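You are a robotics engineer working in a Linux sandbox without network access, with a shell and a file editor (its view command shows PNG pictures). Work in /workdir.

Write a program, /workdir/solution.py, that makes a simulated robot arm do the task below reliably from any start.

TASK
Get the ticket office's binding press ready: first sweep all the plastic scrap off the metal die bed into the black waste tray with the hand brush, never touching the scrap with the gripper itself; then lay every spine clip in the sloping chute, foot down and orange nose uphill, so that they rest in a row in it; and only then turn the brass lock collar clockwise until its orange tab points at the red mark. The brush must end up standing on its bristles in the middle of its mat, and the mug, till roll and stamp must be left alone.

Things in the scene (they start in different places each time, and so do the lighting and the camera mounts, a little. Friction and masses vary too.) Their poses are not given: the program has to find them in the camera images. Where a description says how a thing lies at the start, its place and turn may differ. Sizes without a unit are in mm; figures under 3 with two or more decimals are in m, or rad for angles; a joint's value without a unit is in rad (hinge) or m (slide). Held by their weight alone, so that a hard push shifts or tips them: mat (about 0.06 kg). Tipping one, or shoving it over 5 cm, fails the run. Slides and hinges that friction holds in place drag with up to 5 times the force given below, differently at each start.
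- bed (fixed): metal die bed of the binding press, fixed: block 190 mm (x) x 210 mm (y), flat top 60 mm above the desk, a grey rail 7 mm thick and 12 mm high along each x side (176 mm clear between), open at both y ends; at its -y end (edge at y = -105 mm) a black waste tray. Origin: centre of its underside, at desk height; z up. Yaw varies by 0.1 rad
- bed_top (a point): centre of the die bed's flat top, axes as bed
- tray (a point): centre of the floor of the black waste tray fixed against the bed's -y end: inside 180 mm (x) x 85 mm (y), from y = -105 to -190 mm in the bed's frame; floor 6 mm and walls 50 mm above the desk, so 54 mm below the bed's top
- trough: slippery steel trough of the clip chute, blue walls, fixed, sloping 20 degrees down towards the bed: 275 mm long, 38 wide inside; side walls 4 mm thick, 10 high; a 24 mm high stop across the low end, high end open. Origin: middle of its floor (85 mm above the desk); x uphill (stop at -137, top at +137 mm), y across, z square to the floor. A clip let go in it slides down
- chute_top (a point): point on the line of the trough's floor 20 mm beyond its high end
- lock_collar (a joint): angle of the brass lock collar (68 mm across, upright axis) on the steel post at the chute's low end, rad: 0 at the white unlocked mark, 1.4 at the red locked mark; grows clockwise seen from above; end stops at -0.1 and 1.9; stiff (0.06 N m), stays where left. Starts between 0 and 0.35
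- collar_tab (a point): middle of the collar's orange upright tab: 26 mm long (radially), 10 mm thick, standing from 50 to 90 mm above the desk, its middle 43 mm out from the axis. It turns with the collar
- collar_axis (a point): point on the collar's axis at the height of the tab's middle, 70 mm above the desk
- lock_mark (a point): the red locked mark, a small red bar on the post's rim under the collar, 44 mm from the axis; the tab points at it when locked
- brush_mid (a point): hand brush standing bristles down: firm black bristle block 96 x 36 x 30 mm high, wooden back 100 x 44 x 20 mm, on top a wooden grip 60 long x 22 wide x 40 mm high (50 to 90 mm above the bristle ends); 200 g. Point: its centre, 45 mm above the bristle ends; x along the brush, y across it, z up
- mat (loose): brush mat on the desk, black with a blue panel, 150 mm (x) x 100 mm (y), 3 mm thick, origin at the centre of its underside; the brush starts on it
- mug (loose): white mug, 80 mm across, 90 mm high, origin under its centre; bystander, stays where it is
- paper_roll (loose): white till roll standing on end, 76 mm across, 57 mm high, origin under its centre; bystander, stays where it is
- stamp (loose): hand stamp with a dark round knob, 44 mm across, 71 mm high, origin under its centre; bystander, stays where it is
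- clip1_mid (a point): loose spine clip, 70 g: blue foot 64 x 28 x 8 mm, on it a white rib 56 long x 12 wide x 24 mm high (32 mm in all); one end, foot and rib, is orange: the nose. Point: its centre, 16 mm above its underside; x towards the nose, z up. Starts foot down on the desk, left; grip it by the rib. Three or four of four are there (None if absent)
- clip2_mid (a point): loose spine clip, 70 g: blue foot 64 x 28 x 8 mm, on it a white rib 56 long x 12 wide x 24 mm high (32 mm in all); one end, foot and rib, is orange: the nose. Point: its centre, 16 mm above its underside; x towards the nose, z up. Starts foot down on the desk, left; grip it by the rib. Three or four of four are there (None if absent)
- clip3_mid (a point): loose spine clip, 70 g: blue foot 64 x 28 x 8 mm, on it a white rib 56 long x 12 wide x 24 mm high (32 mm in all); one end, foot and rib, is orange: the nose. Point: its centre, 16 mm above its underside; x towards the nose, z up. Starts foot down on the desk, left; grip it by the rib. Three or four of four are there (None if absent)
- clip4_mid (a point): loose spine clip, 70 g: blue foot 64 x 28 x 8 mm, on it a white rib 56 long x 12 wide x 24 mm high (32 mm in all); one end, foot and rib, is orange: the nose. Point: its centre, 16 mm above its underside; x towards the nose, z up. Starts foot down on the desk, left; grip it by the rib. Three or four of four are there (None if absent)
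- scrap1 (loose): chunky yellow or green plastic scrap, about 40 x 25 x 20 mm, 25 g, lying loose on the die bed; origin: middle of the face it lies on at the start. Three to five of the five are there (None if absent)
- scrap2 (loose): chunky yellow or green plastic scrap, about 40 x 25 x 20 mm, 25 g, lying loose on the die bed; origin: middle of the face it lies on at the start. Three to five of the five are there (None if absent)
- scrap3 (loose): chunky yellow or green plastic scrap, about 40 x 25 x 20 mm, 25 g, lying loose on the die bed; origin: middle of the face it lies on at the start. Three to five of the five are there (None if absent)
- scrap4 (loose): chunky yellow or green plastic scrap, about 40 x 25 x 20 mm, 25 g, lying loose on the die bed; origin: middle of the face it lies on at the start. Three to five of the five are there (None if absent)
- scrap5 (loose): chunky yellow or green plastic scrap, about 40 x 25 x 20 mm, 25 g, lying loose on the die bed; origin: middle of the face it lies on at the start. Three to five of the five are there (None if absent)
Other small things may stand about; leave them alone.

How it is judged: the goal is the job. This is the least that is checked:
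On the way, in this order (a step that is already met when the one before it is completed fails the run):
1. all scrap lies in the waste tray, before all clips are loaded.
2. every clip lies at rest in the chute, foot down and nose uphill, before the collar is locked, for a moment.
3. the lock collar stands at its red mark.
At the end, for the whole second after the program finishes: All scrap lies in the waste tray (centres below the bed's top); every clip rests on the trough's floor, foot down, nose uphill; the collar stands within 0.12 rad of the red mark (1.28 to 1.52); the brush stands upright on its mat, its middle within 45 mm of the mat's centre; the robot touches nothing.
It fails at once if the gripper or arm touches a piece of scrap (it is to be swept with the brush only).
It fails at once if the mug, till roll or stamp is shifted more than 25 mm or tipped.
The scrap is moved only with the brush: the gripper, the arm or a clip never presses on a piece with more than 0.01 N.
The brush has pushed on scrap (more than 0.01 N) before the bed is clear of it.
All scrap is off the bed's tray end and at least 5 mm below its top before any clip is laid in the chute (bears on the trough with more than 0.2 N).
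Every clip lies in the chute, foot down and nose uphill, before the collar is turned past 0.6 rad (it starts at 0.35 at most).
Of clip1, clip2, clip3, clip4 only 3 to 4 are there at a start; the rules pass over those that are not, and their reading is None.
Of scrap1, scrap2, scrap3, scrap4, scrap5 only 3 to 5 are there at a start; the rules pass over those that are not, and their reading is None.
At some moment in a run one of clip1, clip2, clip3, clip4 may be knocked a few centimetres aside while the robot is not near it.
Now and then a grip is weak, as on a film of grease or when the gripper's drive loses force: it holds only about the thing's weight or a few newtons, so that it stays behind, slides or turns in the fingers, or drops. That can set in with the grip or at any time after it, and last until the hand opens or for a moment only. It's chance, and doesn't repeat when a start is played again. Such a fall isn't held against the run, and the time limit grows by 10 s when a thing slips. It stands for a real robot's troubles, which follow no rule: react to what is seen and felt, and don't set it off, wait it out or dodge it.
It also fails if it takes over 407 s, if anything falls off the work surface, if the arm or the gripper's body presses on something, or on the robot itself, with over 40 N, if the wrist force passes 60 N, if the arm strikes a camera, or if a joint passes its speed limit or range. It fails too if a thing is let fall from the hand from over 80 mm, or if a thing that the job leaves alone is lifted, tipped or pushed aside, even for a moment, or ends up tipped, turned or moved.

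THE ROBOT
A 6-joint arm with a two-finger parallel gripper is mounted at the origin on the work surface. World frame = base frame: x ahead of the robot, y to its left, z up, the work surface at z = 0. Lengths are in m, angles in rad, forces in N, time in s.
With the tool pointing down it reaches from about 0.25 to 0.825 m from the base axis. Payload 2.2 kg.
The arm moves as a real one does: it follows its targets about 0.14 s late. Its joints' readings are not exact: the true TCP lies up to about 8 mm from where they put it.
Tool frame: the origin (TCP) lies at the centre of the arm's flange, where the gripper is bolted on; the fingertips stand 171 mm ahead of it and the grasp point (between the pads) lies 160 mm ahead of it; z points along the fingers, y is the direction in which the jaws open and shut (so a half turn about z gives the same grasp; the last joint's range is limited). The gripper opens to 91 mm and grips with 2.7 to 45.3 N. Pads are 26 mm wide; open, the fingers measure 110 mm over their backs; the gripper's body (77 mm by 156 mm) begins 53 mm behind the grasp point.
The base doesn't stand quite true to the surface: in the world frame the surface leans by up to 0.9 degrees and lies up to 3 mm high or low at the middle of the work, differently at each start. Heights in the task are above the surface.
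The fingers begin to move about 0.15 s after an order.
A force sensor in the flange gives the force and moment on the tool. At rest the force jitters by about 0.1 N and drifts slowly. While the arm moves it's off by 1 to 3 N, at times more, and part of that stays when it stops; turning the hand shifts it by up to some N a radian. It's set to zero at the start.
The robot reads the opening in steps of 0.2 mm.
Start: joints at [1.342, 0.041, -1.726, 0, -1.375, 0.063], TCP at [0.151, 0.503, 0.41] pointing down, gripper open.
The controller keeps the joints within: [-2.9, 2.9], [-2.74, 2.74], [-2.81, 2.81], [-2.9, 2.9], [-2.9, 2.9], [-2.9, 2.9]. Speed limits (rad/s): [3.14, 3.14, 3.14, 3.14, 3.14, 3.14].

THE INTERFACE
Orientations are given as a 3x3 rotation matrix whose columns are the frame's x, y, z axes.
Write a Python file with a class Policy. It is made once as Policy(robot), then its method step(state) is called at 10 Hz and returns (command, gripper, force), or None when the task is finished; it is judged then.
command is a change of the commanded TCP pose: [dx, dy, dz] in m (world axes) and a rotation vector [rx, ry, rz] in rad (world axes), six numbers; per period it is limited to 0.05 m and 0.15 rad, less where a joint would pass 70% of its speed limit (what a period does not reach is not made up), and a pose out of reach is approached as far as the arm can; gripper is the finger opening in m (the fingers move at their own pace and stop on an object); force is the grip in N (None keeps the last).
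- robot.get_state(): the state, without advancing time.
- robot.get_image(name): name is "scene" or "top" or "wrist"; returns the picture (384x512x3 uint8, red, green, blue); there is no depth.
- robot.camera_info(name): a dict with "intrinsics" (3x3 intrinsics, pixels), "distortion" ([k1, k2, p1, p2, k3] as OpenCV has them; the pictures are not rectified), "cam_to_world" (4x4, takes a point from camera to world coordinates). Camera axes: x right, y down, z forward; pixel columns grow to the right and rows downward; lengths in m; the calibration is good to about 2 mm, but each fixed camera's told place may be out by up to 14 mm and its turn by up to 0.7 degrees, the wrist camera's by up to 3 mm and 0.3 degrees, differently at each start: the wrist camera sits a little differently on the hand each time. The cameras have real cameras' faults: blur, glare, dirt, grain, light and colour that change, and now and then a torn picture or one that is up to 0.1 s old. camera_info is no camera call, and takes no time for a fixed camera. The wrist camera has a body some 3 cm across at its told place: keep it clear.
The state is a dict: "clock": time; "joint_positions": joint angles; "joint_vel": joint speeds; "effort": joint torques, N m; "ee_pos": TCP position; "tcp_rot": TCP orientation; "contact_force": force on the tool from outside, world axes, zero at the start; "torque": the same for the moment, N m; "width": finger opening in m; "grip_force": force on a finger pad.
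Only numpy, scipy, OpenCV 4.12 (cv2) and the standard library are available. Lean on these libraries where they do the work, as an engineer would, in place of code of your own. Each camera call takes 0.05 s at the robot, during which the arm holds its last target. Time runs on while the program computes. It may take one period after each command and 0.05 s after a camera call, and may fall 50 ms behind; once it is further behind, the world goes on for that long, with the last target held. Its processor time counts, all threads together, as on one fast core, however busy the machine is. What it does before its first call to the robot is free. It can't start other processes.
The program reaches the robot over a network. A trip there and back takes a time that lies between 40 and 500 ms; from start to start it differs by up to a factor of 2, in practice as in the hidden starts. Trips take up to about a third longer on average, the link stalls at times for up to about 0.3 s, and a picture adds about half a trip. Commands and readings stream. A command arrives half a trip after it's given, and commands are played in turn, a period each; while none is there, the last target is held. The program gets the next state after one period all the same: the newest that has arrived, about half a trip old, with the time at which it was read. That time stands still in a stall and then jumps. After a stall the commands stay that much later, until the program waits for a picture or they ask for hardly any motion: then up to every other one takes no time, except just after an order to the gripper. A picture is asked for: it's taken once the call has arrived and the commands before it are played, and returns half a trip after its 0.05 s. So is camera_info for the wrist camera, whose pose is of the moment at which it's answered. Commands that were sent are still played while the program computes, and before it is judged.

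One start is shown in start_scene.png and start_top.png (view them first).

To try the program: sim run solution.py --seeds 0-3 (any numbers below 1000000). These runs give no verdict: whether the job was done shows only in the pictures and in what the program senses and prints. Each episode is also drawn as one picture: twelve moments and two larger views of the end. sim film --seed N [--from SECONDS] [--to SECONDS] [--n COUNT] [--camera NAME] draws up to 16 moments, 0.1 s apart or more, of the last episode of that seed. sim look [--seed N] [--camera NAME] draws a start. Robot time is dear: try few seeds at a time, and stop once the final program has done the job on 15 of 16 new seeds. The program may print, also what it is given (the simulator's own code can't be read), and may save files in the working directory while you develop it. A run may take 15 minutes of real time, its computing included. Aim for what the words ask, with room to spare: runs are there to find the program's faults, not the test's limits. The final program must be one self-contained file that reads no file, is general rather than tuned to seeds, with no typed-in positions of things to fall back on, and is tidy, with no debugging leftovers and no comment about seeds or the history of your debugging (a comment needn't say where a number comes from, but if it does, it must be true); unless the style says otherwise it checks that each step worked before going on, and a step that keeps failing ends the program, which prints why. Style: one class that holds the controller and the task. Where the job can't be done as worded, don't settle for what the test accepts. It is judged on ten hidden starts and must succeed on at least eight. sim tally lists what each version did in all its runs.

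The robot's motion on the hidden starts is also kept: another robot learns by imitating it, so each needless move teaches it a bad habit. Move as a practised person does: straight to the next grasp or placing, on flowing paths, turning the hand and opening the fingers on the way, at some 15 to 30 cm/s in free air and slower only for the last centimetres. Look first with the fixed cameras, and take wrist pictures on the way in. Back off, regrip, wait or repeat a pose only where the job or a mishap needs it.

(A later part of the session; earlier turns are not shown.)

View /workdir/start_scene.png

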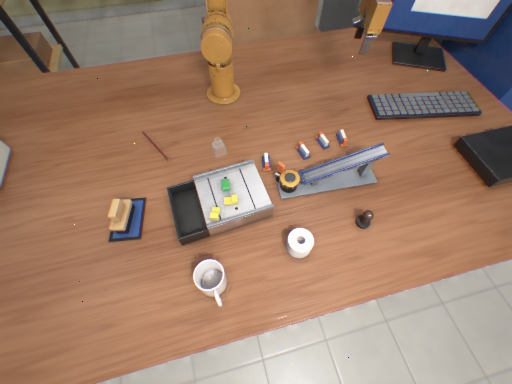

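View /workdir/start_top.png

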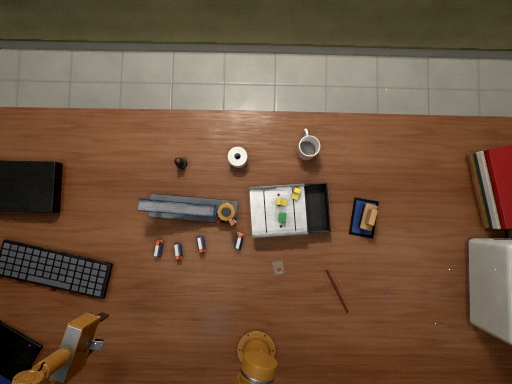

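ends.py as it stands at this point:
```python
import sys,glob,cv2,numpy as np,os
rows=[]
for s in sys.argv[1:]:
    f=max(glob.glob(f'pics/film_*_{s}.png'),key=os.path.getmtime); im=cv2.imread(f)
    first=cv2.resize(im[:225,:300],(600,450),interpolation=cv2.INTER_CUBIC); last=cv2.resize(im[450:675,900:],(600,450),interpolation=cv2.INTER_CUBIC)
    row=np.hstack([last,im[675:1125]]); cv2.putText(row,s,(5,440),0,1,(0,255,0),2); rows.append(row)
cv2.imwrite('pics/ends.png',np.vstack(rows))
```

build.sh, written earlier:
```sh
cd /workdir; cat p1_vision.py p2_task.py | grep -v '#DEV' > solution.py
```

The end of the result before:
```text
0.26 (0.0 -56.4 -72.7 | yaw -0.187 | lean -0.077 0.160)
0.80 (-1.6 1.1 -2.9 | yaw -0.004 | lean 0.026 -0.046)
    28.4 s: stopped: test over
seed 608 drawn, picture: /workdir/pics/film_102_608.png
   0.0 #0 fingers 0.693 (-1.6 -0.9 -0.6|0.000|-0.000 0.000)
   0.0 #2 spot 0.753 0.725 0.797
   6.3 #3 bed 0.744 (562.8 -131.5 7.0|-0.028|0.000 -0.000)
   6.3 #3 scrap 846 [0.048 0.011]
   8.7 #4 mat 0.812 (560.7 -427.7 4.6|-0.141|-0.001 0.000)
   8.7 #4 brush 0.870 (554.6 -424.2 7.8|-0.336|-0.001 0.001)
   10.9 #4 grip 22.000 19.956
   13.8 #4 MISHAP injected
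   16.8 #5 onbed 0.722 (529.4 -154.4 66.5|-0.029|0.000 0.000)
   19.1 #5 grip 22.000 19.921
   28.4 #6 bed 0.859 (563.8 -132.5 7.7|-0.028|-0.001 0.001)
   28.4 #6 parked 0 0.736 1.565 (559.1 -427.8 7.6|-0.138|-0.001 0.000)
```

```bash
cd /workdir; sh build.sh; awk 'length>120{print FILENAME": "FNR": "length}' solution.py; grep -n 'note\|DEV\|seed' solution.py; sed -n '/def find_brush/,/def take_brush/p;/def approach_clip/,/hover = self.hover/p' solution.py; sim run solution.py --seeds 700-703 | grep -v drawn; python3 ends.py 700 701 702 703
```

View /workdir/pics/ends.png

```text
    def find_brush(self, lost_at):
        """Go over the brush and return its pose. If it has fallen over, it is stood on its mat first."""
        self.opening = 60 * MM
        if lost_at is None:
            yield from self.move((self.mat @ shift(-0.02, 0, 0.17), FAST))
            view, self.mat = yield from self.look_for(
                "mat", lambda view: measure(view, MAT_WITH_BRUSH, self.mat, np.arange(-0.2, 0.21, 0.05)), 0.3)
            share, brush = find_standing_brush(view, self.mat)
            if share > 0.45:
                return brush
        elif self.down_on_bed(lost_at):
            place = self.bed @ shift(*relative(self.bed, lost_at)[:2, 3], BED_TOP)
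            yield from self.move((place @ shift(-0.02, 0, 0.17), FAST))
            view = yield from self.picture()
            share, brush = confirm_brush(view, place)
            if share > 0.52:
                return brush
        middle = self.mat if lost_at is None else lost_at
        scenery = [(CHUTE, self.chute), (BED, self.bed), (MAT, self.mat)]
        for height, reach in ((0.29, (0.1, 0.2)), *ATTEMPTS * [(0.21, 0.06)]):
            place = shift(*middle[:2, 3], self.mat[2, 3])
            yield from self.move((place @ shift(-0.02, 0, height), FAST))
            view = yield from self.picture()
            share, brush = find_standing_brush(view, self.mat)
            if share > 0.5:
                return brush
            view = without(view, CHUTE_RAISED, self.chute, 31)      # the brass collar looks much like wood
            share, brush = find_fallen_brush(view, scenery, place, reach, (3 * MM, 30 * MM, BED_TOP))
            middle = brush @ shift(z=45 * MM)
            if share > 0.5 and gap(middle, place) < 30 * MM:
                break
        else:
            raise RuntimeError("the brush is not to be seen")
        if lean(brush) > 0.3:
            scrap = find_scrap(view, self.bed)
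            tops = apply(self.bed, np.c_[scrap, np.full(len(scrap), BED_TOP + 20 * MM)])
            yield from self.stand_up(FALLEN_BRUSH, brush, [self.mat @ ON_MAT], scenery, tops)
        return brush

    def take_brush(self, brush):
    def approach_clip(self):
        """Go over the next clip and measure it afresh, since it may have been knocked aside."""
        self.opening = 34 * MM
        known = self.clips[0]
        level = frame((*known[:2, 3], self.chute[2, 3]), heading(known))
        for viewpoint in (shift(-0.02, 0, 0.125), shift(0.02, 0.05, 0.18)):
            yield from self.move((outward(level) @ viewpoint, FAST))
            view = yield from self.picture()
            seen = find_clips(view, self.chute, near=known)
            distances = np.array([[gap(old, new) for new in seen] for old in self.clips])
            pairs = {j: i for i, j in zip(*linear_sum_assignment(distances ** 0.5)) if distances[i, j] < 0.1}
            for j, clip in enumerate(seen):
                if j in pairs:
                    self.clips[pairs[j]] = clip
                else:
                    self.clips.append(clip)
            if self.clips[0] is not known:
                return self.clips[0]
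        raise InterruptedError("the clip is not where it was")

    def lay_clip(self, clip):
        obstacles = self.obstacles(self.clips[1:])
        grasps = [(outward(clip) @ shift(along * MM, 0, CLIP_HOLD.height) @ frame(tilt=(0, pitch)), opening * MM)
                  for pitch in (0, -0.2, 0.2, -0.35) for along in (0, -12, 12) for opening in (34, 27, 24, 22, 20)]
        grasp, self.opening = roomiest(grasps, lambda option: min(clearance(*option, obstacles, self.chute),
                                                                  (option[1] - CLIP_HOLD.width) / 2), 5.5 * MM)
        held = relative(grasp, clip)
        yield from self.move((grasp @ shift(z=55 * MM), FAST), (grasp @ shift(z=15 * MM), NEAR), (grasp, SLOW))
        yield from self.grip(CLIP_HOLD)

        hover = self.hover(held)
seed 700: ran (82.88 s, 2.42 s of it while the program computed)
  peaks (forces smoothed over 0.04 s; joint_speed as a share of its limit): {'wrist_N': 21.71, 'joint_speed': 0.58}
  printed:
    21.1 s: the bed is clear and the brush is back on its mat
    39.0 s: the grip went weak; trying again
    72.1 s: 4 clips lie in the chute
    81.4 s: the collar's tab is 0.01 rad from the red mark
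seed 701: ran (69.38 s, 1.86 s of it while the program computed)
  peaks (forces smoothed over 0.04 s; joint_speed as a share of its limit): {'wrist_N': 22.4, 'joint_speed': 0.5}
  printed:
    21.6 s: the bed is clear and the brush is back on its mat
    58.7 s: 3 clips lie in the chute
    67.8 s: the collar's tab is 0.01 rad from the red mark
seed 702: ran (68.33 s, 1.66 s of it while the program computed)
  peaks (forces smoothed over 0.04 s; joint_speed as a share of its limit): {'wrist_N': 18.77, 'joint_speed': 0.48}
  printed:
    21.0 s: the bed is clear and the brush is back on its mat
    57.7 s: 3 clips lie in the chute
    66.7 s: the collar's tab is 0.01 rad from the red mark
seed 703: ran (71.25 s, 1.58 s of it while the program computed)
  peaks (forces smoothed over 0.04 s; joint_speed as a share of its limit): {'wrist_N': 15.51, 'joint_speed': 0.42}
  printed:
    22.4 s: the bed is clear and the brush is back on its mat
    60.2 s: 3 clips lie in the chute
    69.7 s: the collar's tab is 0.02 rad from the red mark
4 run
```

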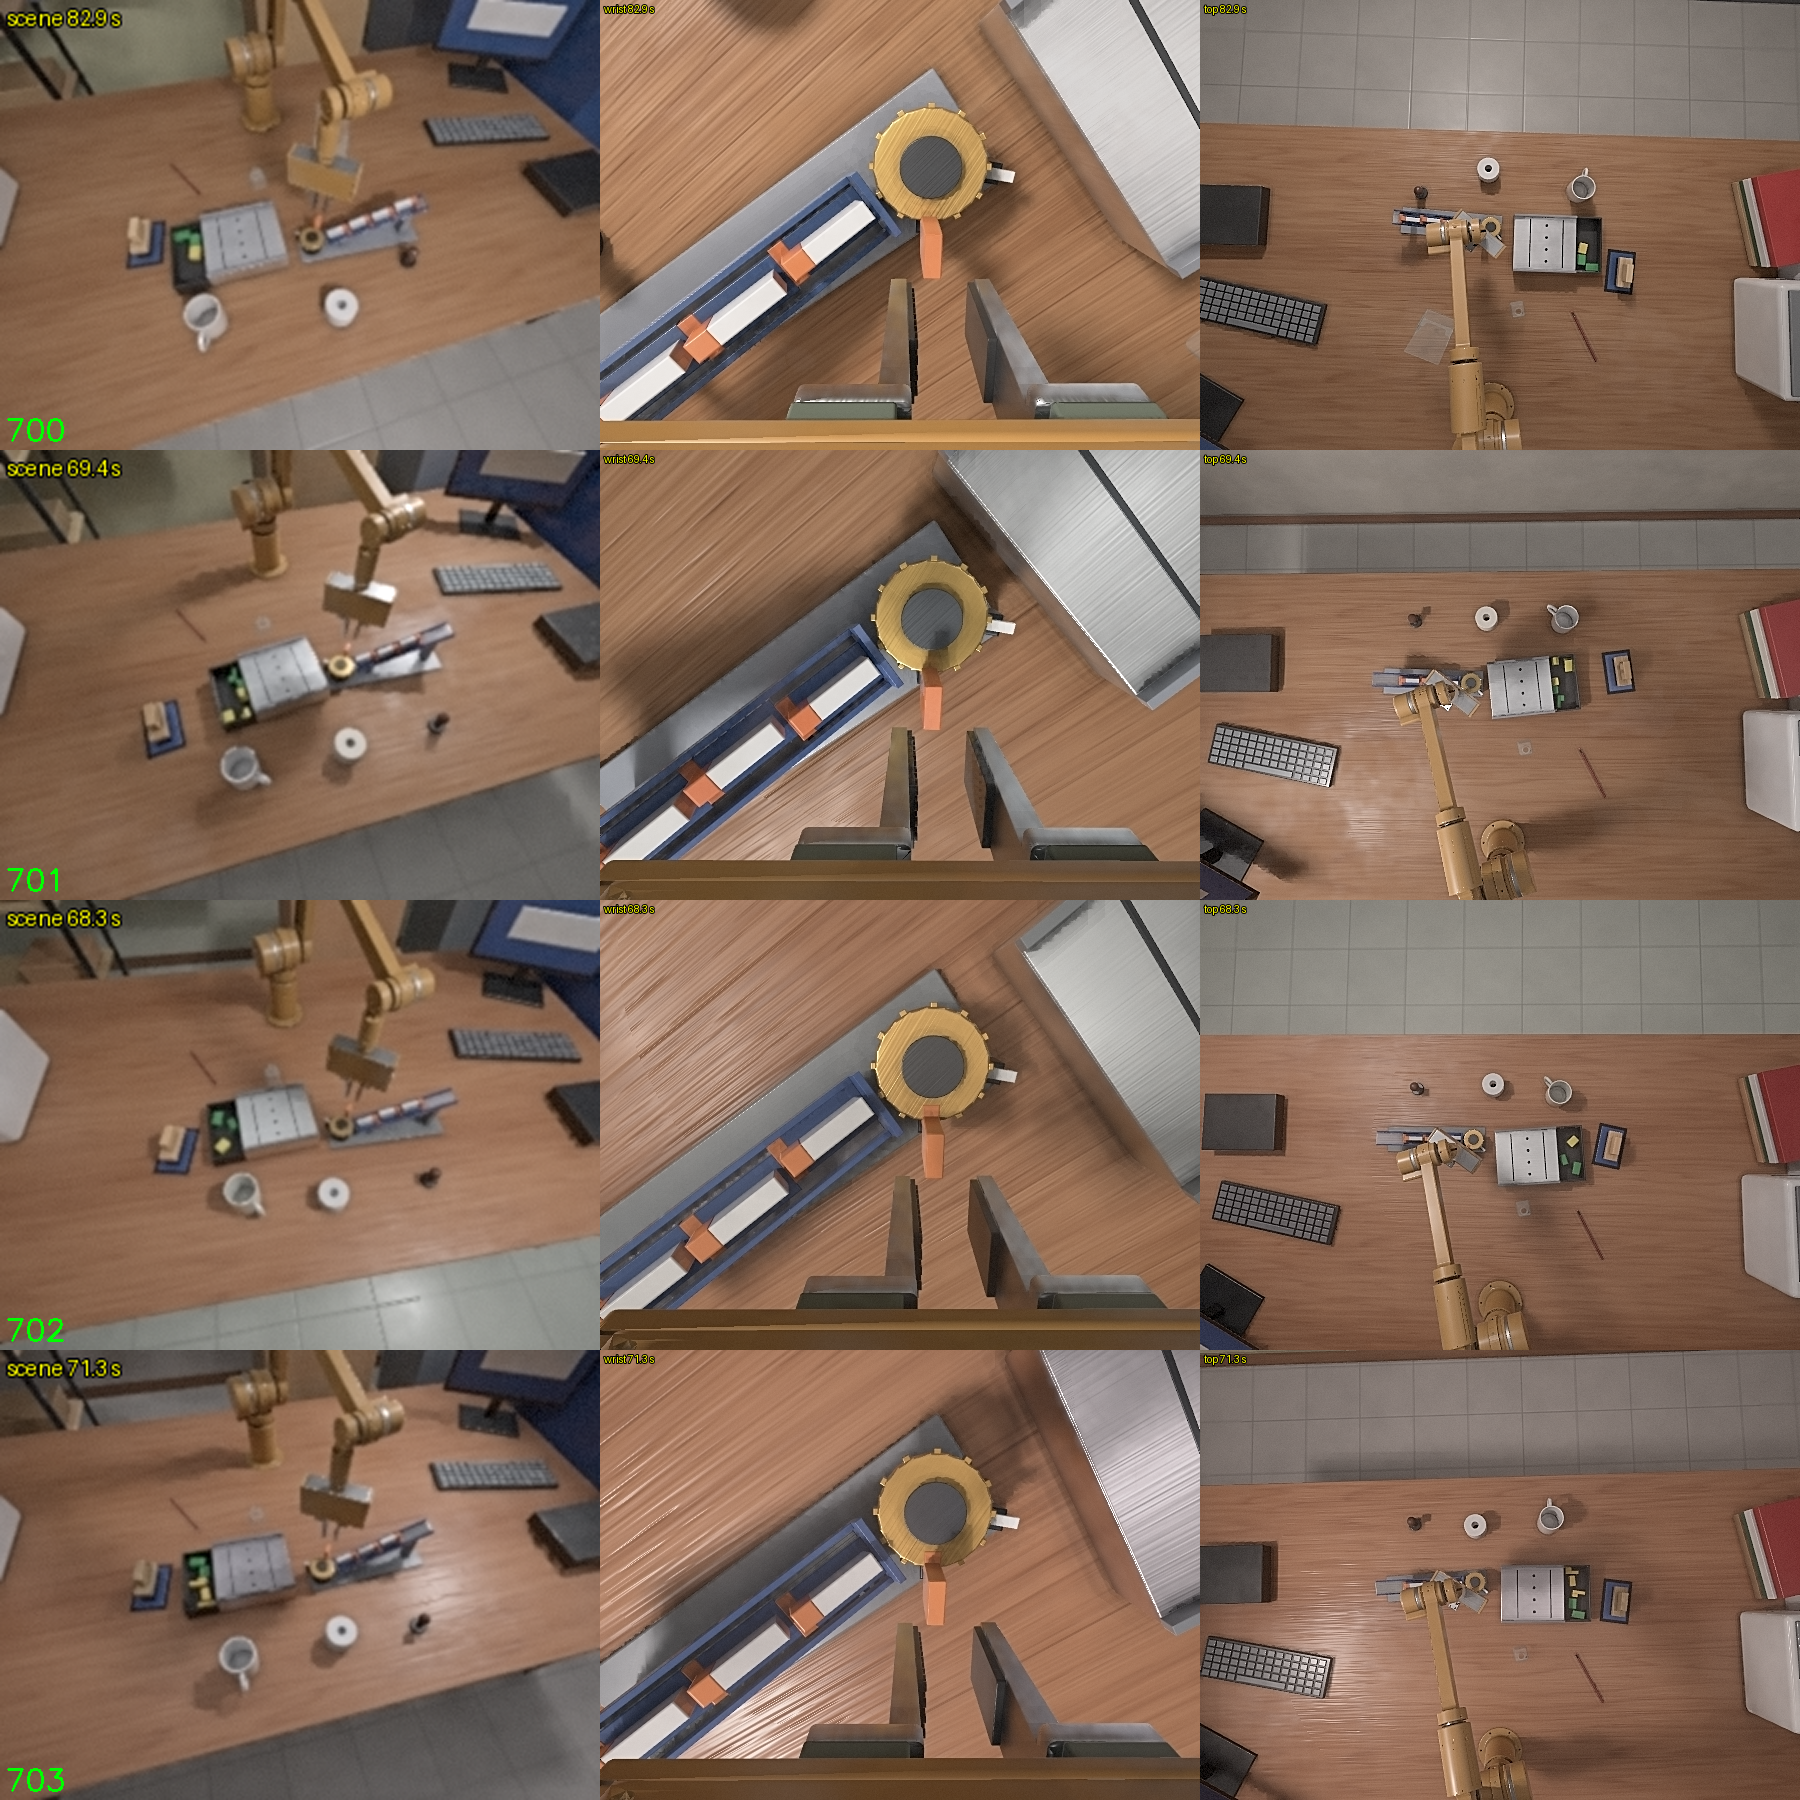

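```bash
cd /workdir; sim run solution.py --seeds 704-707 | grep -v drawn; python3 ends.py 704 705 706 707
```

View /workdir/pics/ends.png

```text
seed 704: ran (72.08 s, 1.18 s of it while the program computed)
  peaks (forces smoothed over 0.04 s; joint_speed as a share of its limit): {'wrist_N': 21.15, 'joint_speed': 0.51}
  printed:
    22.4 s: the bed is clear and the brush is back on its mat
    61.3 s: 3 clips lie in the chute
    70.4 s: the collar's tab is 0.03 rad from the red mark
seed 705: ran (73.24 s, 1.68 s of it while the program computed)
  peaks (forces smoothed over 0.04 s; joint_speed as a share of its limit): {'wrist_N': 21.37, 'joint_speed': 0.52}
  printed:
    22.7 s: the bed is clear and the brush is back on its mat
    61.8 s: 3 clips lie in the chute
    71.6 s: the collar's tab is 0.01 rad from the red mark
seed 706: ran (67.75 s, 1.61 s of it while the program computed)
  peaks (forces smoothed over 0.04 s; joint_speed as a share of its limit): {'wrist_N': 22.61, 'joint_speed': 0.5}
  printed:
    21.2 s: the bed is clear and the brush is back on its mat
    57.4 s: 3 clips lie in the chute
    66.2 s: the collar's tab is 0.02 rad from the red mark
seed 707: ran (73.65 s, 1.38 s of it while the program computed)
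  peaks (forces smoothed over 0.04 s; joint_speed as a share of its limit): {'wrist_N': 19.1, 'joint_speed': 0.53}
  printed:
    21.5 s: the bed is clear and the brush is back on its mat
    30.0 s: the grip went weak; trying again
    63.4 s: 3 clips lie in the chute
    72.0 s: the collar's tab is 0.03 rad from the red mark
4 run
```

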